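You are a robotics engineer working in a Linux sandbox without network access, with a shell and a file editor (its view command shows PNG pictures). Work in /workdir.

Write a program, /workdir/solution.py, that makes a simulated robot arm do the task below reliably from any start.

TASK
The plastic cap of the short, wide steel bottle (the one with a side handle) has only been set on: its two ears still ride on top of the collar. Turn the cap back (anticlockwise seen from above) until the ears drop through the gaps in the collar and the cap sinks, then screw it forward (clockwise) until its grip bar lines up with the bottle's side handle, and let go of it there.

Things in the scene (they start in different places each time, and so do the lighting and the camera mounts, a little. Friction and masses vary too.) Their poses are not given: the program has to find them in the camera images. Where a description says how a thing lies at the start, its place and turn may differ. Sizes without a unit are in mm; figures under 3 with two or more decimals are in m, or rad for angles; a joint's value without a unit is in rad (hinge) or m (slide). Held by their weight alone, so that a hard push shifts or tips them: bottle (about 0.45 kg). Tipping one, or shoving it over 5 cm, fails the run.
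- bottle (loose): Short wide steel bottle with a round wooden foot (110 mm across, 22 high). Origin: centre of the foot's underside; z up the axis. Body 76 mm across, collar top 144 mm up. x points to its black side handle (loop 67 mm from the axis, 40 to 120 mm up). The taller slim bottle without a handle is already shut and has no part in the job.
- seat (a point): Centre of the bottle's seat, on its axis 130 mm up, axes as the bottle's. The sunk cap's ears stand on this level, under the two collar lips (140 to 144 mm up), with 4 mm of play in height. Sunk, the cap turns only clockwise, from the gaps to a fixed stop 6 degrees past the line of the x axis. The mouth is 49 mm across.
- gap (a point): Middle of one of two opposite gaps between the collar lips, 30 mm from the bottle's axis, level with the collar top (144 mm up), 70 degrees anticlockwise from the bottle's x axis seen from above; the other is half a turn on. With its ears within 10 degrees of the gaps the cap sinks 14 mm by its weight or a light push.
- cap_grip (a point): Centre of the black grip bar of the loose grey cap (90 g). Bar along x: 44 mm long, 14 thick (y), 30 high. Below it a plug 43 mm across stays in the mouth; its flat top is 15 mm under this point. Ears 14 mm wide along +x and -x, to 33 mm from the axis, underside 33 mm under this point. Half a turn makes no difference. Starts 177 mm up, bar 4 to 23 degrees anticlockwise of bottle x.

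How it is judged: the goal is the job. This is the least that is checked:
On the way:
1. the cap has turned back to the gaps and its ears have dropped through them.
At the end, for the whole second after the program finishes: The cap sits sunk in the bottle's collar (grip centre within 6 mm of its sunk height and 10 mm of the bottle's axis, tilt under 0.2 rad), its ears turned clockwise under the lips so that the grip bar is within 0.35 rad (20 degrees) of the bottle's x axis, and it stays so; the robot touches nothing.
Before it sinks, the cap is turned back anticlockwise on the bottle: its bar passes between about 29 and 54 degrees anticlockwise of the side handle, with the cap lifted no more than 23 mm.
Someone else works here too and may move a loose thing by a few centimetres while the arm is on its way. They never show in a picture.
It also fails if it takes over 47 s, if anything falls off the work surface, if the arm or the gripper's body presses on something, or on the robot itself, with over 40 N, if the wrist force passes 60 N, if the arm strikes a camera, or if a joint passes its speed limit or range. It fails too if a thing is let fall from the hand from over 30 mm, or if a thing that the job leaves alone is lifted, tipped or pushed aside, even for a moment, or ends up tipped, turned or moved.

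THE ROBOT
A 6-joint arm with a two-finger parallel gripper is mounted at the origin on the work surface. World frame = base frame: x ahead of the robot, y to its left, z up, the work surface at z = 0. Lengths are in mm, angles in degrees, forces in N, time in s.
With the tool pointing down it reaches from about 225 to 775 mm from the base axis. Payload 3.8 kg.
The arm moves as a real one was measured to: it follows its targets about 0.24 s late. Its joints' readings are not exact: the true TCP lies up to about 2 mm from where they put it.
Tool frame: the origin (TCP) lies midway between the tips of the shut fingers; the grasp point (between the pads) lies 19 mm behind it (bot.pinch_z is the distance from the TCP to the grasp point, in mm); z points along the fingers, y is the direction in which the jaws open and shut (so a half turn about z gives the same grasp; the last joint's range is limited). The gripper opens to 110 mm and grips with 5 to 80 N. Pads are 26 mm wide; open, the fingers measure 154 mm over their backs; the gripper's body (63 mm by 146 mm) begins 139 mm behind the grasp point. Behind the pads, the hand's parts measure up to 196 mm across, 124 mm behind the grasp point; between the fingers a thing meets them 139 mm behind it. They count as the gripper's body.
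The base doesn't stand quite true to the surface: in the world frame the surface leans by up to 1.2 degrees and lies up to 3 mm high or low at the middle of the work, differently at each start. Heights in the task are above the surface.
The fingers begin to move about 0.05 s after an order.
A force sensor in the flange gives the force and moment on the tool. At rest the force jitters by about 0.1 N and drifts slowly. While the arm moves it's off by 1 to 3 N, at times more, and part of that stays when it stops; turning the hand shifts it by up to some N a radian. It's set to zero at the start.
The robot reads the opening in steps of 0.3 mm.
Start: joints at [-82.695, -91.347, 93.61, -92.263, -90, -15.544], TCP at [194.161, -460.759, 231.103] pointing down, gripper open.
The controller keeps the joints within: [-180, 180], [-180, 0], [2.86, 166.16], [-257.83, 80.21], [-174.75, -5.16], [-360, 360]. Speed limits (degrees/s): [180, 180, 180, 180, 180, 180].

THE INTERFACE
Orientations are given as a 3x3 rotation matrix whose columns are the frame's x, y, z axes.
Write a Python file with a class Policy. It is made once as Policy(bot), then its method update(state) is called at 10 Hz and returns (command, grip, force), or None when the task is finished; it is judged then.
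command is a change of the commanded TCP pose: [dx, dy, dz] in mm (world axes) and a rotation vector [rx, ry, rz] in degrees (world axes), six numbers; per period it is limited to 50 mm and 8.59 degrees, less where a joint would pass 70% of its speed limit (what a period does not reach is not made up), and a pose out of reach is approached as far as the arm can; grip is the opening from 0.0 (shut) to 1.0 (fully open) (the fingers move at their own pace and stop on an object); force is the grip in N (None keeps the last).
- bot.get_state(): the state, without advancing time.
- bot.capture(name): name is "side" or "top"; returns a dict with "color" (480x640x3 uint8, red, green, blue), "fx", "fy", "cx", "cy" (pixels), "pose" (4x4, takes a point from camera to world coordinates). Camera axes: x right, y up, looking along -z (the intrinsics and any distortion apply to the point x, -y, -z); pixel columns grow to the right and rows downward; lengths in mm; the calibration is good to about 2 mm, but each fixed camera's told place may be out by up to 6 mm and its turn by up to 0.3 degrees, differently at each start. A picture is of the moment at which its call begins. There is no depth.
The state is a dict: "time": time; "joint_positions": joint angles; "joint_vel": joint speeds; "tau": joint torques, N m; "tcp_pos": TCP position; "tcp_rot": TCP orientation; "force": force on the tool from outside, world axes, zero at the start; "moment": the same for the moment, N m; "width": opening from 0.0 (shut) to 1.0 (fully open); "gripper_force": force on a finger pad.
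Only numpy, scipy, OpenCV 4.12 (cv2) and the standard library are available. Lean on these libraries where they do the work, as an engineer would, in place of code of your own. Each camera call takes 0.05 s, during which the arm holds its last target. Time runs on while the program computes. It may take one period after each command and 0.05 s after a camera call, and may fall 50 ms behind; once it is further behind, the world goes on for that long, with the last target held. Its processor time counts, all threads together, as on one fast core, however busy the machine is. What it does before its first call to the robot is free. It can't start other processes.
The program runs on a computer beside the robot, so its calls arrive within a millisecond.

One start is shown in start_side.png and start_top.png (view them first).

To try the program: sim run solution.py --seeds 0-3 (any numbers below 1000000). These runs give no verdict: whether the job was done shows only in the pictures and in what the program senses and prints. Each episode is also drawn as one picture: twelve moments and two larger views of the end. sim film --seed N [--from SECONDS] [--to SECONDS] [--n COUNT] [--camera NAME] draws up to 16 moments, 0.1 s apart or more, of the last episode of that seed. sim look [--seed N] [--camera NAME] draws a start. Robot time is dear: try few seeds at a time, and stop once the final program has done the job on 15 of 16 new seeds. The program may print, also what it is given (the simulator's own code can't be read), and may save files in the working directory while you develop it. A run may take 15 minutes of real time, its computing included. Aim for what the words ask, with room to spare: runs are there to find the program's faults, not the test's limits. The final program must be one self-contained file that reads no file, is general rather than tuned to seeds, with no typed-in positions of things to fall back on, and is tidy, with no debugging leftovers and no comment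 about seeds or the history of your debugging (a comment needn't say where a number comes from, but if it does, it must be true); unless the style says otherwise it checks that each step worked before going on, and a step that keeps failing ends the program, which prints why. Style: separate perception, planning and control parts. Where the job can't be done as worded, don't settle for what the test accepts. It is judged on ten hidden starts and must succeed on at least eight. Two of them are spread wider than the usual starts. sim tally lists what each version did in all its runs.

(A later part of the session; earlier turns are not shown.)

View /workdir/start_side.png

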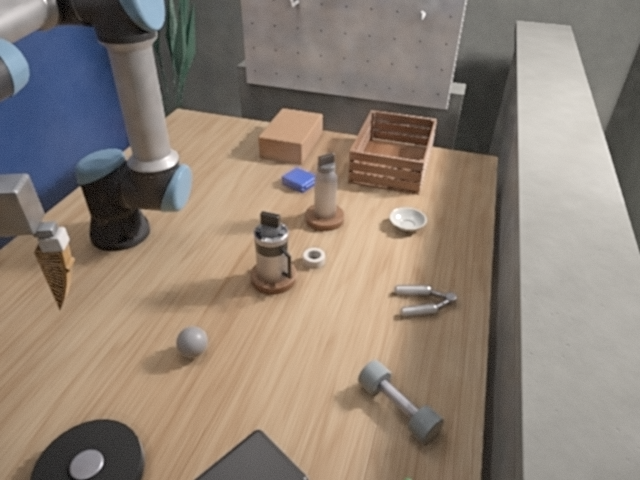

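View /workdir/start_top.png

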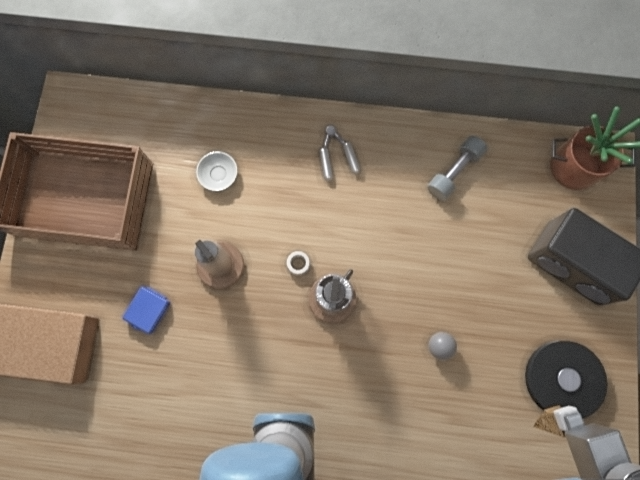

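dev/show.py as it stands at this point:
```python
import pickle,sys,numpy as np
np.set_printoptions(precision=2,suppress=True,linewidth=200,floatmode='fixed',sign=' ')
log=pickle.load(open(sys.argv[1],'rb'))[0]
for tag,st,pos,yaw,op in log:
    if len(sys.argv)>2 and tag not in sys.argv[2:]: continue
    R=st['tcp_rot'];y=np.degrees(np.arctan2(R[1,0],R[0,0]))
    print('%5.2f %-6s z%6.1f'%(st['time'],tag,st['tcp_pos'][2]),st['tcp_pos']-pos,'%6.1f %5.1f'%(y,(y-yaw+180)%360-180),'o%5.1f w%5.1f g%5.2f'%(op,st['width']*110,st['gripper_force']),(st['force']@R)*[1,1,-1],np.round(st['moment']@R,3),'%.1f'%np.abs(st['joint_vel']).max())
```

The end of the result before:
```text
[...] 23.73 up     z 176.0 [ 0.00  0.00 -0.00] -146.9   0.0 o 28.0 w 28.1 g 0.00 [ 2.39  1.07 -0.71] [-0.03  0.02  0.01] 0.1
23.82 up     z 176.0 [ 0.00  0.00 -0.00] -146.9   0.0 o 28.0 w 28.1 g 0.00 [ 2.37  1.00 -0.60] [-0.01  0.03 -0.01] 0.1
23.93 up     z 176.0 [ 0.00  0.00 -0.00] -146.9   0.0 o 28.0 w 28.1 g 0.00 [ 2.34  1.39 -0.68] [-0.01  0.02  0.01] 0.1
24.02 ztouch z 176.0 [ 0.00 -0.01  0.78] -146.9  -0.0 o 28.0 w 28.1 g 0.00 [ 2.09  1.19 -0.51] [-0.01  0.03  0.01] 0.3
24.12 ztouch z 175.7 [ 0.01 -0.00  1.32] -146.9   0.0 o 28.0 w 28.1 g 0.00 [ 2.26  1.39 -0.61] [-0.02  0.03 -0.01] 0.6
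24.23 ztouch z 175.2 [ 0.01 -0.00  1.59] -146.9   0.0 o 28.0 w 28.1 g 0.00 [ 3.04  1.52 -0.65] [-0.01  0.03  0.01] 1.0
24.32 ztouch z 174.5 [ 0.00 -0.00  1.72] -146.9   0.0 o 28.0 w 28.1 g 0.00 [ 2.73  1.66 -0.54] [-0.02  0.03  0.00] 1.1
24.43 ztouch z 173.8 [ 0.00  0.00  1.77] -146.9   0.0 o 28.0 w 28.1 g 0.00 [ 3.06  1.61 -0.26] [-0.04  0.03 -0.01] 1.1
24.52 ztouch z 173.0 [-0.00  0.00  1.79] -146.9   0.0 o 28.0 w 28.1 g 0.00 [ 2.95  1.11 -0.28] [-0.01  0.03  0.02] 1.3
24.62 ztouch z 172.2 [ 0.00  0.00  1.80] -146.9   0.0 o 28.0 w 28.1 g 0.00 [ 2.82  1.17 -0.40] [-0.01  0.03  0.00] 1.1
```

```bash
cd /workdir; python3 dev/show.py dev/exp_775926.pk | cut -c1-130 | tail -n +236
```

View /workdir/pics/film_15_3.png

```text
25.23 ztouch z 167.4 [-0.00  0.00  1.81] -146.9   0.0 o 28.0 w 28.1 g 0.00 [ 2.56  1.34 -0.61] [-0.01  0.04  0.01] 1.2
25.32 ztouch z 166.6 [ 0.00  0.00  1.82] -146.9   0.0 o 28.0 w 28.1 g 0.00 [ 2.81  1.30  0.05] [-0.02  0.03  0.02] 1.2
25.43 ztouch z 165.8 [ 0.00 -0.00  1.82] -146.9   0.0 o 28.0 w 28.1 g 0.00 [ 3.08  1.57 -0.10] [-0.02  0.03 -0.01] 1.2
25.52 ztouch z 165.0 [ 0.00  0.00  1.81] -146.9   0.0 o 28.0 w 28.1 g 0.00 [ 2.88  1.10 -0.45] [-0.00  0.03  0.01] 1.2
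25.62 ztouch z 164.2 [-0.00 -0.00  1.81] -146.9  -0.0 o 28.0 w 28.1 g 0.00 [ 3.02  0.86 -0.07] [-0.02  0.04  0.00] 1.3
25.73 ztouch z 163.4 [ 0.00  0.00  1.81] -146.9   0.0 o 28.0 w 28.1 g 0.00 [ 3.15  1.36 -0.04] [-0.02  0.03 -0.01] 1.2
25.82 ztouch z 162.6 [ 0.00  0.00  1.81] -146.9   0.0 o 28.0 w 28.1 g 0.00 [ 2.67  1.06 -0.14] [-0.02  0.03  0.01] 1.2
25.93 ztouch z 161.8 [ 0.00  0.00  1.81] -146.9   0.0 o 28.0 w 28.1 g 0.00 [ 2.79  1.02 -0.05] [-0.02  0.04 -0.00] 1.3
26.02 ztouch z 161.0 [ 0.00 -0.01  1.82] -146.9  -0.0 o 28.0 w 28.1 g 0.00 [ 2.76  1.35 -0.85] [-0.03  0.03  0.01] 1.2
26.12 ztouch z 160.2 [ 0.00  0.00  1.82] -146.9   0.0 o 28.0 w 28.1 g 0.00 [ 2.58  1.84 -0.40] [-0.02  0.03  0.02] 1.2
26.23 ztouch z 159.4 [ 0.00  0.00  1.81] -146.9   0.0 o 28.0 w 28.1 g 0.00 [ 2.80  1.30 -0.56] [-0.02  0.04  0.01] 1.2
26.32 ztouch z 158.6 [ 0.00  0.00  1.81] -146.9   0.0 o 28.0 w 28.1 g 0.00 [ 2.71  1.33 -0.54] [-0.03  0.04  0.01] 1.3
26.43 ztouch z 157.8 [-0.00  0.00  1.81] -146.9   0.0 o 28.0 w 28.1 g 0.00 [ 2.85  0.84 -0.23] [-0.02  0.03 -0.01] 1.3
26.52 ztouch z 157.0 [ 0.00  0.00  1.81] -146.9   0.0 o 28.0 w 28.1 g 0.00 [ 3.02  1.43 -0.67] [-0.02  0.02  0.01] 1.2
26.62 ztouch z 156.2 [ 0.00  0.00  1.81] -146.9   0.0 o 28.0 w 28.1 g 0.00 [ 2.85  1.20 -0.49] [-0.03  0.02  0.01] 1.2
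26.73 ztouch z 155.4 [ 0.02 -0.01  1.83] -146.9  -0.0 o 28.0 w 28.1 g 0.52 [ 3.18  0.80  0.42] [ 0.03  0.04 -0.00] 1.4
26.82 ztouch z 154.9 [ 0.16 -0.13  2.08] -146.9  -0.0 o 28.0 w 28.1 g 3.45 [ 3.84  1.87  6.52] [-0.37  0.30  0.01] 1.2
26.93 ztouch z 154.5 [ 0.30 -0.22  1.67] -146.9   0.0 o 28.0 w 28.1 g 6.63 [  4.69   3.65  12.91] [-0.92  0.65  0.00] 1.1
27.02 ztouch z 154.2 [ 0.38 -0.28  1.43] -146.9   0.0 o 28.0 w 28.1 g 8.64 [  5.43   4.66  16.78] [-1.33  0.90 -0.01] 0.5
27.12 ztouch z 154.1 [ 0.43 -0.31  1.33] -146.9   0.0 o 28.0 w 28.1 g 9.59 [  5.88   5.33  19.02] [-1.53  1.01 -0.01] 0.3
27.23 ztouch z 154.1 [ 0.45 -0.33  1.28] -146.9   0.0 o 28.0 w 28.1 g10.02 [  5.90   5.42  19.90] [-1.62  1.08 -0.01] 0.2
27.32 ztouch z 154.1 [ 0.45 -0.33  1.26] -146.9   0.0 o 28.0 w 28.1 g10.21 [  6.18   5.61  19.96] [-1.67  1.11 -0.01] 0.1
27.43 ztouch z 154.1 [ 0.46 -0.33  1.26] -146.9   0.0 o 28.0 w 28.1 g10.29 [  6.20   5.44  20.29] [-1.68  1.13 -0.00] 0.1
27.52 back   z 154.1 [ 0.45 -0.33 -0.34] -146.9   0.0 o 28.0 w 28.1 g 9.99 [  6.29   5.47  19.16] [-1.63  1.09 -0.01] 0.3
27.62 back   z 154.5 [ 0.34 -0.25 -2.98] -146.9   0.0 o 28.0 w 28.1 g 6.73 [  4.94   3.85  12.41] [-1.14  0.79 -0.01] 1.6
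27.73 back   z 155.4 [ 0.11 -0.09 -3.70] -146.9   0.0 o 28.0 w 28.1 g 0.80 [ 3.24  0.75  1.32] [-0.17  0.15  0.00] 2.8
27.82 back   z 156.7 [ 0.02 -0.01 -2.31] -146.9   0.0 o 28.0 w 28.1 g 0.00 [ 3.24  0.70 -0.64] [-0.02  0.05  0.00] 2.3
27.93 back   z 157.9 [ 0.03 -0.01 -1.13] -146.9   0.0 o 28.0 w 28.1 g 0.00 [ 2.73  0.61 -0.69] [-0.01  0.03  0.01] 1.3
28.02 back   z 158.6 [ 0.02 -0.01 -0.51] -146.9   0.0 o 28.0 w 28.1 g 0.00 [ 3.38  1.08 -0.72] [-0.01  0.03  0.00] 0.7
28.12 back   z 158.8 [ 0.02 -0.01 -0.22] -146.9   0.0 o 28.0 w 28.1 g 0.00 [ 3.40  0.95 -0.79] [-0.01  0.03  0.00] 0.4
28.23 back   z 159.0 [ 0.01 -0.00 -0.10] -146.9   0.0 o 28.0 w 28.1 g 0.00 [ 3.23  0.89 -0.75] [-0.02  0.04  0.01] 0.1
28.32 back   z 159.0 [ 0.00  0.00 -0.04] -146.9   0.0 o 28.0 w 28.1 g 0.00 [ 3.22  0.99 -0.56] [-0.02  0.04 -0.00] 0.0
28.43 grip   z 159.0 [-0.00  0.00 -0.02] -146.9   0.0 o  0.0 w 18.8 g 0.03 [ 2.97  0.97 -0.50] [-0.01  0.03 -0.01] 0.1
28.52 grip   z 159.0 [-0.00  0.00 -0.01] -146.9   0.0 o  0.0 w 12.7 g19.85 [ 3.08  1.01 -0.85] [ 0.01  0.03  0.00] 0.1
28.62 grip   z 159.0 [-0.00  0.00 -0.01] -146.9   0.0 o  0.0 w 12.7 g19.85 [ 2.89  0.95 -0.86] [ 0.01  0.03  0.01] 0.1
28.73 grip   z 159.0 [-0.00  0.00 -0.01] -146.9   0.0 o  0.0 w 12.7 g19.85 [ 3.02  1.16 -0.82] [ 0.01  0.03  0.00] 0.1
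28.82 grip   z 159.0 [-0.00  0.00 -0.01] -146.9   0.0 o  0.0 w 12.7 g19.85 [ 2.82  1.30 -0.94] [ 0.02  0.01  0.01] 0.1
28.93 grip   z 159.0 [-0.00 -0.00 -0.01] -146.9  -0.0 o  0.0 w 12.7 g19.85 [ 3.02  1.03 -0.83] [ 0.01  0.02 -0.00] 0.1
29.02 grip   z 159.0 [-0.00 -0.00 -0.01] -146.9  -0.0 o  0.0 w 12.7 g19.85 [ 2.77  1.15 -1.07] [ 0.01  0.02 -0.01] 0.1
29.12 grip   z 159.0 [-0.00 -0.00 -0.01] -146.9  -0.0 o  0.0 w 12.7 g19.85 [ 3.02  1.10 -0.94] [ 0.03  0.02  0.01] 0.1
29.23 lift   z 159.1 [-0.01  0.00 -0.75] -146.9  -0.0 o  0.0 w 12.7 g19.85 [ 3.00  1.21 -1.25] [ 0.00  0.02  0.01] 0.2
29.32 lift   z 159.3 [-0.05  0.03 -1.29] -146.9  -0.0 o  0.0 w 12.7 g19.84 [ 3.22  1.31 -1.13] [-0.02  0.04  0.02] 0.6
29.43 lift   z 159.7 [-0.04  0.03 -0.81] -146.9   0.0 o  0.0 w 12.7 g19.84 [ 2.73  1.35 -0.99] [-0.02  0.02  0.01] 0.7
29.52 lift   z 160.1 [-0.03  0.02 -0.42] -146.9   0.0 o  0.0 w 12.7 g19.84 [ 2.60  1.10 -1.33] [-0.00  0.02 -0.00] 0.4
29.62 lift   z 160.3 [-0.02  0.02 -0.22] -146.9   0.0 o  0.0 w 12.7 g19.84 [ 2.51  1.05 -1.37] [-0.02  0.03  0.01] 0.3
29.73 back   z 160.4 [-0.03  0.03 -0.13] -146.8  -0.4 o  0.0 w 12.7 g19.84 [ 2.57  1.28 -1.07] [-0.02  0.03  0.01] 0.4
29.82 back   z 160.5 [-0.03  0.03 -0.08] -146.7  -1.4 o  0.0 w 12.7 g19.84 [ 2.82  1.32 -1.23] [-0.01  0.03  0.00] 3.2
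29.93 back   z 160.5 [-0.03  0.02 -0.07] -146.1  -2.7 o  0.0 w 12.7 g19.84 [ 2.29  0.23 -0.90] [-0.02  0.03 -0.00] 7.9
30.02 back   z 160.5 [-0.03  0.03 -0.05] -145.1  -3.9 o  0.0 w 12.7 g19.84 [ 2.72  1.61 -0.45] [-0.02  0.02 -0.00] 13.4
30.12 back   z 160.5 [-0.03  0.03 -0.06] -143.4  -5.1 o  0.0 w 12.7 g19.84 [ 2.81  0.81 -0.77] [-0.03  0.03  0.01] 19.0
30.23 back   z 160.5 [-0.03  0.03 -0.05] -141.3  -6.1 o  0.0 w 12.7 g19.84 [ 3.17  1.18 -1.02] [-0.01  0.03  0.00] 23.9
30.32 back   z 160.5 [-0.03  0.03 -0.05] -138.7  -6.9 o  0.0 w 12.7 g19.84 [ 3.36  1.13 -1.87] [-0.02  0.04 -0.00] 27.9
30.43 back   z 160.5 [-0.03  0.03 -0.05] -135.7  -7.5 o  0.0 w 12.7 g19.84 [ 3.46  0.39 -1.27] [-0.01  0.03  0.01] 31.1
30.52 back   z 160.5 [-0.04  0.02 -0.05] -132.4  -7.8 o  0.0 w 12.7 g19.84 [ 3.30  1.79 -2.03] [-0.02  0.03  0.01] 33.3
30.62 back   z 160.5 [-0.04  0.02 -0.05] -129.0  -8.0 o  0.0 w 12.7 g19.84 [ 3.52  1.40 -0.78] [-0.02  0.03  0.02] 34.7
30.73 back   z 160.5 [-0.03  0.03 -0.05] -125.5  -7.9 o  0.0 w 12.7 g19.84 [ 3.09  1.56 -0.15] [-0.02  0.03  0.02] 34.8
30.82 back   z 160.5 [-0.03  0.03 -0.05] -122.0  -7.6 o  0.0 w 12.7 g19.84 [ 2.73  2.26 -0.21] [-0.01  0.04  0.03] 34.1
30.93 back   z 160.5 [-0.03  0.03 -0.05] -118.6  -7.0 o  0.0 w 12.7 g19.84 [ 2.90  1.67 -0.98] [-0.01  0.03  0.02] 32.4
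31.02 back   z 160.5 [-0.04  0.02 -0.05] -115.5  -6.2 o  0.0 w 12.7 g19.84 [ 2.63  2.31 -1.26] [-0.03  0.03  0.01] 29.7
31.12 back   z 160.5 [-0.04  0.02 -0.05] -112.7  -5.2 o  0.0 w 12.7 g19.84 [ 3.04  2.53 -0.93] [-0.03  0.03  0.02] 25.9
31.23 back   z 160.5 [-0.04  0.02 -0.05] -110.3  -4.0 o  0.0 w 12.7 g19.84 [ 2.82  2.62 -1.36] [-0.02  0.02  0.03] 21.2
31.32 back   z 160.5 [-0.04  0.02 -0.05] -108.5  -2.6 o  0.0 w 12.7 g19.84 [ 3.19  1.96 -1.25] [-0.02  0.02  0.01] 15.5
31.43 back   z 160.5 [-0.04  0.02 -0.05] -107.2  -1.3 o  0.0 w 12.7 g19.84 [ 2.84  2.63 -1.03] [-0.04  0.03  0.02] 9.4
31.52 back   z 160.5 [-0.04  0.02 -0.05] -106.5  -0.6 o  0.0 w 12.7 g19.84 [ 1.92  2.83 -1.56] [-0.03  0.02  0.02] 4.8
31.62 back   z 160.5 [-0.04  0.02 -0.05] -106.2  -0.3 o  0.0 w 12.7 g19.84 [ 2.76  2.72 -1.29] [-0.03  0.03  0.02] 2.2
31.73 back   z 160.5 [-0.04  0.02 -0.05] -106.0  -0.1 o  0.0 w 12.7 g19.84 [ 2.80  2.37 -1.13] [-0.03  0.04  0.02] 1.0
31.82 back   z 160.5 [-0.03  0.03 -0.05] -105.9  -0.1 o  0.0 w 12.7 g19.84 [ 3.09  2.70 -1.32] [-0.03  0.04  0.01] 0.5
31.93 back   z 160.5 [-0.04  0.02 -0.05] -105.9  -0.0 o  0.0 w 12.7 g19.84 [ 2.91  2.75 -1.41] [-0.04  0.03  0.02] 0.2
32.02 sink   z 160.5 [-0.03  0.02  0.92] -105.9  -0.0 o  0.0 w 12.7 g19.84 [ 2.88  2.67 -1.05] [-0.03  0.02  0.01] 0.2
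32.12 sink   z 160.2 [-0.02  0.01  1.60] -105.9  -0.0 o  0.0 w 12.7 g19.84 [ 3.31  2.58 -1.06] [-0.03  0.04  0.02] 0.7
32.23 sink   z 159.5 [-0.02  0.02  1.94] -105.9  -0.0 o  0.0 w 12.7 g19.84 [ 2.98  2.76 -1.34] [-0.03  0.01  0.01] 1.1
32.33 sink   z 158.6 [-0.03  0.02  2.09] -105.9  -0.0 o  0.0 w 12.7 g19.84 [ 3.16  2.75 -1.62] [-0.04  0.02  0.03] 1.3
32.42 sink   z 157.7 [-0.03  0.03  2.16] -105.9   0.0 o  0.0 w 12.7 g19.84 [ 3.25  3.03 -0.89] [-0.04  0.03  0.01] 1.5
32.52 sink   z 156.7 [-0.03  0.02  2.19] -105.9  -0.0 o  0.0 w 12.7 g19.84 [ 3.58  3.03 -1.24] [-0.03  0.03  0.02] 1.5
32.62 sink   z 155.8 [-0.03  0.02  2.20] -105.9  -0.0 o  0.0 w 12.7 g19.84 [ 3.44  2.84 -0.98] [-0.03  0.03  0.01] 1.5
32.73 sink   z 154.8 [-0.03  0.02  2.21] -105.9  -0.0 o  0.0 w 12.7 g19.84 [ 2.81  2.50 -0.59] [-0.03  0.03  0.02] 1.5
32.83 sink   z 153.8 [-0.03  0.02  2.21] -105.9  -0.0 o  0.0 w 12.7 g19.84 [ 2.89  2.82 -0.46] [-0.03  0.03  0.03] 1.6
32.92 sink   z 152.8 [-0.03  0.02  2.21] -105.9  -0.0 o  0.0 w 12.7 g19.84 [ 2.93  2.46 -0.69] [-0.02  0.03  0.02] 1.6
33.02 sink   z 151.8 [-0.03  0.02  2.21] -105.9  -0.0 o  0.0 w 12.7 g19.84 [ 2.30  2.99 -0.63] [-0.04  0.03  0.02] 1.6
33.12 sink   z 150.8 [-0.04  0.02  2.21] -105.9  -0.0 o  0.0 w 12.7 g19.84 [ 2.44  3.26 -0.42] [-0.04  0.04  0.02] 1.5
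33.23 sink   z 149.8 [-0.03  0.02  2.21] -105.9  -0.0 o  0.0 w 12.7 g19.84 [ 2.31  2.80 -1.19] [-0.03  0.02  0.02] 1.5
33.33 sink   z 148.8 [-0.03  0.02  2.22] -105.9  -0.0 o  0.0 w 12.7 g19.84 [ 3.05  2.45 -0.80] [-0.04  0.03  0.01] 1.5
33.42 sink   z 147.8 [-0.03  0.02  2.21] -105.9  -0.0 o  0.0 w 12.7 g19.84 [ 3.65  2.55 -1.08] [-0.04  0.03  0.03] 1.6
33.52 sink   z 146.8 [-0.03  0.02  2.21] -105.9  -0.0 o  0.0 w 12.7 g19.84 [ 3.11  2.33 -0.66] [-0.03  0.03  0.02] 1.6
33.62 sink   z 145.8 [-0.03  0.02  2.21] -105.9  -0.0 o  0.0 w 12.7 g19.84 [ 2.75  2.60 -1.41] [-0.02  0.02  0.01] 1.6
33.73 sink   z 144.9 [ 0.05  0.01  2.33] -105.9   0.0 o  0.0 w 12.7 g19.85 [ 1.52  4.00  5.39] [-0.50 -0.22  0.03] 1.7
33.83 sink   z 144.5 [ 0.35 -0.12  1.99] -105.9   0.0 o  0.0 w 12.7 g19.89 [  0.53   7.09  16.74] [-1.58 -0.55  0.02] 1.2
33.92 sink   z 144.4 [ 0.53 -0.19  1.80] -105.9   0.0 o  0.0 w 12.7 g19.95 [  0.27   9.09  22.80] [-2.25 -0.72  0.01] 0.6
34.02 sink   z 144.3 [ 0.61 -0.22  1.72] -105.9   0.0 o  0.0 w 12.7 g19.99 [  0.07  10.18  26.08] [-2.57 -0.81  0.00] 0.4
34.12 sink   z 144.3 [ 0.71 -0.30  1.70] -105.9   0.0 o  0.0 w 12.7 g19.99 [  0.64   9.59  26.46] [-2.43 -0.72  0.02] 0.1
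34.23 sink   z 144.2 [ 0.71 -0.31  1.68] -105.9   0.0 o  0.0 w 12.7 g19.99 [  0.16   9.94  27.23] [-2.55 -0.75  0.02] 0.1
34.33 sink   z 144.2 [ 0.71 -0.31  1.67] -105.9   0.0 o  0.0 w 12.7 g19.99 [  0.01   9.81  27.25] [-2.60 -0.74  0.01] 0.1
34.42 rise   z 144.2 [ 0.71 -0.30  0.53] -105.9   0.0 o  0.0 w 12.7 g19.99 [  0.15   9.94  26.75] [-2.48 -0.72 -0.00] 0.2
34.52 rise   z 144.4 [ 0.61 -0.25 -1.46] -105.9   0.0 o  0.0 w 12.7 g19.95 [  0.39   7.29  19.13] [-1.72 -0.54  0.00] 1.1
34.62 rise   z 144.9 [ 0.33 -0.12 -2.17] -105.9   0.0 o  0.0 w 12.7 g19.86 [ 1.99  4.06  5.26] [-0.53 -0.15  0.04] 1.9
34.73 rise   z 145.5 [ 0.03 -0.02 -1.57] -105.9   0.0 o  0.0 w 12.7 g19.84 [ 2.88  2.44 -1.47] [-0.04  0.00  0.01] 1.9
34.83 rise   z 146.2 [-0.02  0.02 -0.85] -105.9   0.0 o  0.0 w 12.7 g19.84 [ 2.28  2.47 -1.00] [-0.02  0.03  0.01] 0.9
34.92 rise   z 146.6 [-0.02  0.02 -0.41] -105.9  -0.0 o  0.0 w 12.7 g19.84 [ 2.71  2.54 -1.16] [-0.01  0.03  0.01] 0.4
35.02 rise   z 146.8 [-0.02  0.01 -0.21] -105.9  -0.0 o  0.0 w 12.7 g19.84 [ 2.87  2.49 -1.49] [-0.03  0.04  0.01] 0.3
35.12 rise   z 146.9 [-0.03  0.02 -0.12] -105.9  -0.0 o  0.0 w 12.7 g19.84 [ 3.09  2.75 -1.09] [-0.04  0.02  0.01] 0.1
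35.23 rise   z 147.0 [-0.03  0.02 -0.08] -105.9  -0.0 o  0.0 w 12.7 g19.84 [ 2.89  2.61 -1.13] [-0.03  0.03  0.01] 0.0
35.33 fwd    z 147.0 [-0.03  0.02 -0.07] -105.9   0.3 o  0.0 w 12.7 g19.84 [ 3.03  2.70 -1.25] [-0.04  0.03  0.03] 0.3
35.42 fwd    z 147.0 [-0.04  0.02 -0.06] -106.0   1.2 o  0.0 w 12.7 g19.84 [ 2.78  2.81 -1.07] [-0.03  0.03  0.01] 2.6
35.52 fwd    z 147.0 [-0.04  0.02 -0.05] -106.5   2.2 o  0.0 w 12.7 g19.84 [ 2.85  2.85 -1.54] [-0.03  0.03  0.01] 6.7
35.62 fwd    z 147.0 [-0.04  0.02 -0.05] -107.4   3.4 o  0.0 w 12.7 g19.84 [ 3.59  2.36 -1.04] [-0.01  0.03  0.00] 11.5
35.73 fwd    z 147.0 [-0.03  0.03 -0.05] -108.8   4.5 o  0.0 w 12.7 g19.84 [ 3.06  1.86 -0.70] [-0.02  0.04  0.00] 16.4
35.83 fwd    z 147.0 [-0.04  0.02 -0.05] -110.7   5.5 o  0.0 w 12.7 g19.84 [ 2.55  2.20 -0.70] [-0.01  0.01  0.02] 21.1
35.92 fwd    z 147.0 [-0.04  0.02 -0.05] -113.0   6.4 o  0.0 w 12.7 g19.84 [ 1.73  3.36 -0.73] [-0.04  0.03  0.02] 25.5
36.02 fwd    z 147.0 [-0.04  0.02 -0.05] -115.8   7.2 o  0.0 w 12.7 g19.84 [ 1.96  2.41 -1.15] [-0.03  0.02  0.02] 29.3
36.12 fwd    z 147.0 [-0.03  0.03 -0.05] -118.9   7.9 o  0.0 w 12.7 g19.84 [ 2.57  2.41 -0.67] [-0.02  0.03  0.01] 32.5
36.23 fwd    z 147.0 [-0.03  0.03 -0.05] -122.3   8.4 o  0.0 w 12.7 g19.84 [ 2.67  2.22 -1.09] [-0.03  0.04  0.01] 35.3
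36.33 fwd    z 147.0 [-0.04  0.02 -0.05] -126.0   8.8 o  0.0 w 12.7 g19.84 [ 2.44  2.20 -0.76] [-0.02  0.03  0.02] 37.3
36.42 fwd    z 147.0 [-0.03  0.03 -0.05] -129.8   9.1 o  0.0 w 12.7 g19.84 [ 3.45  1.82 -1.01] [-0.02  0.02 -0.00] 39.0
36.52 fwd    z 147.0 [-0.04  0.03 -0.05] -133.8   9.2 o  0.0 w 12.7 g19.84 [ 2.97  0.90 -1.04] [-0.01  0.03 -0.00] 40.0
36.62 fwd    z 147.0 [-0.03  0.03 -0.05] -137.9   9.2 o  0.0 w 12.7 g19.84 [ 3.66  2.83 -0.67] [-0.02  0.03  0.01] 40.3
36.73 fwd    z 147.0 [-0.03  0.03 -0.05] -141.9   9.1 o  0.0 w 12.7 g19.84 [ 2.99  1.90 -0.82] [-0.01  0.03  0.00] 40.2
36.83 fwd    z 147.0 [-0.04  0.03 -0.05] -145.9   8.8 o  0.0 w 12.7 g19.84 [ 3.77  1.46 -1.18] [-0.01  0.01  0.01] 39.5
36.92 fwd    z 147.0 [-0.04  0.03 -0.05] -149.9   8.5 o  0.0 w 12.7 g19.84 [ 3.21  1.08 -0.84] [-0.02  0.04  0.00] 38.2
37.02 fwd    z 147.0 [-0.03  0.03 -0.05] -153.6   8.0 o  0.0 w 12.7 g19.84 [ 2.57  0.96 -0.98] [-0.01  0.01  0.01] 36.4
37.12 fwd    z 147.0 [-0.04  0.03 -0.05] -157.2   7.3 o  0.0 w 12.7 g19.84 [ 2.45  0.56 -1.12] [-0.01  0.03  0.01] 34.0
37.23 fwd    z 147.0 [-0.03  0.03 -0.05] -160.4   6.6 o  0.0 w 12.7 g19.84 [ 2.81  1.07 -1.37] [-0.02  0.04 -0.01] 31.0
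37.33 fwd    z 147.0 [-0.04  0.03 -0.05] -163.4   5.7 o  0.0 w 12.7 g19.84 [ 1.81  0.73 -0.69] [-0.00  0.03  0.01] 27.5
37.42 fwd    z 147.0 [-0.04  0.03 -0.05] -166.0   4.6 o  0.0 w 12.7 g19.84 [ 2.17 -0.26 -0.95] [-0.01  0.02  0.00] 23.3
37.52 fwd    z 147.0 [-0.04  0.03 -0.05] -168.1   3.5 o  0.0 w 12.7 g19.84 [ 1.73  0.53 -0.75] [-0.01  0.02  0.00] 18.6
37.62 fwd    z 147.0 [-0.04  0.02 -0.05] -169.7   2.2 o  0.0 w 12.7 g19.84 [ 2.06  0.18 -1.56] [-0.01  0.03 -0.01] 13.3
37.73 fwd    z 147.0 [-0.04  0.03 -0.05] -170.8   1.1 o  0.0 w 12.7 g19.84 [ 2.85  0.02 -1.20] [-0.00  0.02 -0.01] 8.1
37.83 fwd    z 147.0 [-0.04  0.03 -0.05] -171.4   0.5 o  0.0 w 12.7 g19.84 [ 2.51  0.61 -1.01] [-0.00  0.03 -0.01] 4.1
37.92 stop   z 147.0 [-0.04  0.03 -0.05] -171.7   1.2 o  0.0 w 12.7 g19.84 [ 2.37  0.63 -1.51] [-0.00  0.01 -0.01] 3.4
38.02 stop   z 147.0 [-0.04  0.03 -0.05] -172.2   1.7 o  0.0 w 12.7 g19.84 [ 2.73  0.18 -0.82] [-0.01  0.03 -0.01] 6.0
38.12 stop   z 147.0 [-0.04  0.03 -0.05] -172.9   2.0 o  0.0 w 12.7 g19.84 [ 2.24  0.57 -1.69] [ 0.01  0.03 -0.00] 7.9
38.23 stop   z 147.0 [-0.04  0.03 -0.05] -173.7   2.2 o  0.0 w 12.7 g19.84 [ 2.45 -0.39 -0.91] [-0.00  0.03 -0.01] 9.0
38.33 stop   z 147.0 [-0.04  0.03 -0.05] -174.7   2.2 o  0.0 w 12.7 g19.84 [ 2.36  0.55 -1.58] [-0.10 -0.00 -0.01] 9.5
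38.42 stop   z 147.0 [-0.02  0.13 -0.07] -175.6   2.2 o  0.0 w 12.7 g19.83 [ 2.27  0.95 -1.31] [-0.29 -0.04 -0.03] 9.7
38.52 stop   z 147.0 [-0.02  0.14 -0.07] -176.6   2.3 o  0.0 w 12.7 g19.83 [ 2.05  0.33 -0.52] [-0.28 -0.05 -0.03] 9.9
38.62 stop   z 147.0 [-0.02  0.14 -0.07] -177.6   2.3 o  0.0 w 12.7 g19.83 [ 2.16  1.03 -0.51] [-0.29 -0.03 -0.03] 9.9
38.73 stop   z 147.0 [-0.02  0.14 -0.07] -178.6   2.3 o  0.0 w 12.7 g19.83 [ 1.55  1.06 -1.56] [-0.28 -0.04 -0.01] 9.9
38.83 stop   z 147.0 [-0.02  0.14 -0.07] -179.6   2.3 o  0.0 w 12.7 g19.83 [ 2.42  0.91 -1.18] [-0.28 -0.05 -0.04] 10.0
38.92 stop   z 147.0 [-0.02  0.13 -0.07]  179.4   2.3 o  0.0 w 12.7 g19.83 [ 2.98  0.81 -1.47] [-0.28 -0.04 -0.02] 9.9
39.02 stop   z 147.0 [-0.02  0.13 -0.07]  178.4   2.3 o  0.0 w 12.7 g19.83 [ 2.38  0.66 -0.59] [-0.28 -0.04 -0.03] 9.9
39.12 stop   z 147.0 [-0.03  0.07 -0.06]  177.4   2.3 o  0.0 w 12.7 g19.83 [ 1.59  0.53 -0.95] [-0.05  0.01 -0.04] 10.0
39.23 stop   z 147.0 [-0.04  0.04 -0.06]  176.4   2.3 o  0.0 w 12.7 g19.83 [ 2.00  0.36 -1.26] [-0.02  0.01 -0.04] 10.0
39.33 stop   z 147.0 [-0.04  0.04 -0.06]  175.4   2.3 o  0.0 w 12.7 g19.83 [ 1.71  0.40 -1.31] [-0.02  0.02 -0.06] 10.0
39.42 stop   z 147.0 [-0.04  0.04 -0.06]  174.4   2.3 o  0.0 w 12.7 g19.83 [ 2.10 -0.08 -0.81] [-0.02 -0.00 -0.04] 9.9
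39.52 stop   z 147.0 [-0.04  0.04 -0.06]  173.4   1.3 o  0.0 w 12.7 g19.83 [ 2.38 -0.01 -0.77] [-0.02  0.03 -0.05] 8.5
39.62 stop   z 147.0 [-0.04  0.04 -0.06]  172.7   0.6 o  0.0 w 12.7 g19.83 [ 2.03  0.16 -0.62] [-0.01  0.03 -0.04] 4.7
39.73 stop   z 147.0 [-0.04  0.04 -0.06]  172.4   0.3 o  0.0 w 12.7 g19.83 [ 2.27 -0.23 -0.67] [-0.02  0.04 -0.05] 2.3
39.83 stop   z 147.0 [-0.04  0.04 -0.06]  172.2   0.1 o  0.0 w 12.7 g19.83 [ 2.32  0.00 -0.90] [-0.02  0.02 -0.05] 1.1
39.92 rel    z 147.0 [-0.02  0.02 -0.03]  172.2   0.1 o 50.0 w 21.7 g 0.00 [ 2.47 -0.10  0.16] [ 0.01  0.04 -0.01] 0.4
40.02 rel    z 147.1 [-0.00  0.00 -0.00]  172.1   0.0 o 50.0 w 45.8 g 0.00 [ 2.42 -0.26 -0.10] [-0.01  0.03 -0.02] 0.3
40.12 rel    z 147.1 [ 0.00  0.00  0.00]  172.1   0.0 o 50.0 w 49.5 g 0.00 [ 2.34 -0.50 -0.24] [-0.01  0.04  0.00] 0.1
40.23 rel    z 147.1 [ 0.00  0.00  0.00]  172.1   0.0 o 50.0 w 50.0 g 0.00 [ 2.10 -0.07 -0.18] [-0.00  0.03 -0.00] 0.1
40.33 rel    z 147.1 [-0.01  0.01 -2.18]  172.1   0.0 o 50.0 w 50.0 g 0.00 [ 2.29 -0.01 -0.45] [-0.01  0.04  0.00] 0.5
40.42 rel    z 147.9 [-0.04  0.03 -7.43]  172.1   0.0 o 50.0 w 50.0 g 0.00 [ 2.13 -0.09 -0.95] [ 0.02  0.03 -0.01] 2.7
40.52 rel    z 150.7 [ -0.06   0.04 -13.59]  172.1   0.0 o 50.0 w 50.0 g 0.00 [ 2.53 -0.41 -0.55] [-0.00  0.03 -0.01] 6.5
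40.62 rel    z 156.2 [ -0.03   0.01 -19.06]  172.1  -0.0 o 50.0 w 50.0 g 0.00 [ 2.92  0.08 -0.86] [ 0.00  0.03 -0.00] 10.3
40.73 rel    z 164.0 [  0.05  -0.03 -23.02]  172.1   0.0 o 50.0 w 50.0 g 0.00 [ 1.54 -0.10 -0.62] [-0.01  0.03  0.00] 13.6
40.83 rel    z 173.8 [  0.14  -0.08 -25.12]  172.1   0.0 o 50.0 w 50.0 g 0.00 [ 1.64  0.33 -0.06] [-0.01  0.02  0.01] 15.8
40.92 rel    z 184.6 [  0.23  -0.14 -25.15]  172.1   0.0 o 50.0 w 50.0 g 0.00 [ 1.23  0.70 -0.89] [ 0.01  0.01 -0.00] 16.7
41.02 rel    z 195.7 [  0.27  -0.16 -23.07]  172.1   0.0 o 50.0 w 50.0 g 0.00 [ 2.16  0.48 -0.03] [ 0.01  0.02  0.01] 16.2
41.12 rel    z 206.0 [  0.28  -0.17 -18.82]  172.1   0.0 o 50.0 w 50.0 g 0.00 [ 2.52  0.24  0.22] [ 0.00  0.02 -0.01] 14.1
41.23 rel    z 214.6 [  0.26  -0.15 -12.42]  172.1   0.0 o 50.0 w 50.0 g 0.00 [ 1.05 -0.19  0.44] [ 0.00  0.02 -0.02] 10.9
41.33 rel    z 220.7 [ 0.21 -0.12 -6.34]  172.1   0.0 o 50.0 w 50.0 g 0.00 [ 1.86  0.06  0.20] [-0.01  0.02  0.00] 6.8
41.42 rel    z 224.1 [ 0.13 -0.08 -2.93]  172.1   0.0 o 50.0 w 50.0 g 0.00 [ 2.05 -1.04 -0.82] [ 0.01  0.01  0.00] 3.5
41.52 rel    z 225.7 [ 0.07 -0.04 -1.31]  172.1   0.0 o 50.0 w 50.0 g 0.00 [ 2.75  0.22 -0.64] [ 0.01  0.03 -0.00] 1.7
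41.62 rel    z 226.5 [ 0.03 -0.02 -0.57]  172.1   0.0 o 50.0 w 50.0 g 0.00 [ 2.06  0.18 -0.45] [-0.01  0.02  0.01] 0.8
41.73 rel    z 226.8 [ 0.03 -0.01 -0.24]  172.1   0.0 o 50.0 w 50.0 g 0.00 [ 2.23 -0.16 -0.60] [-0.01  0.01 -0.03] 0.4
41.83 rel    z 227.0 [ 0.01 -0.00 -0.11]  172.1   0.0 o 50.0 w 50.0 g 0.00 [ 2.15  0.08 -0.46] [ 0.00  0.02  0.00] 0.2
```

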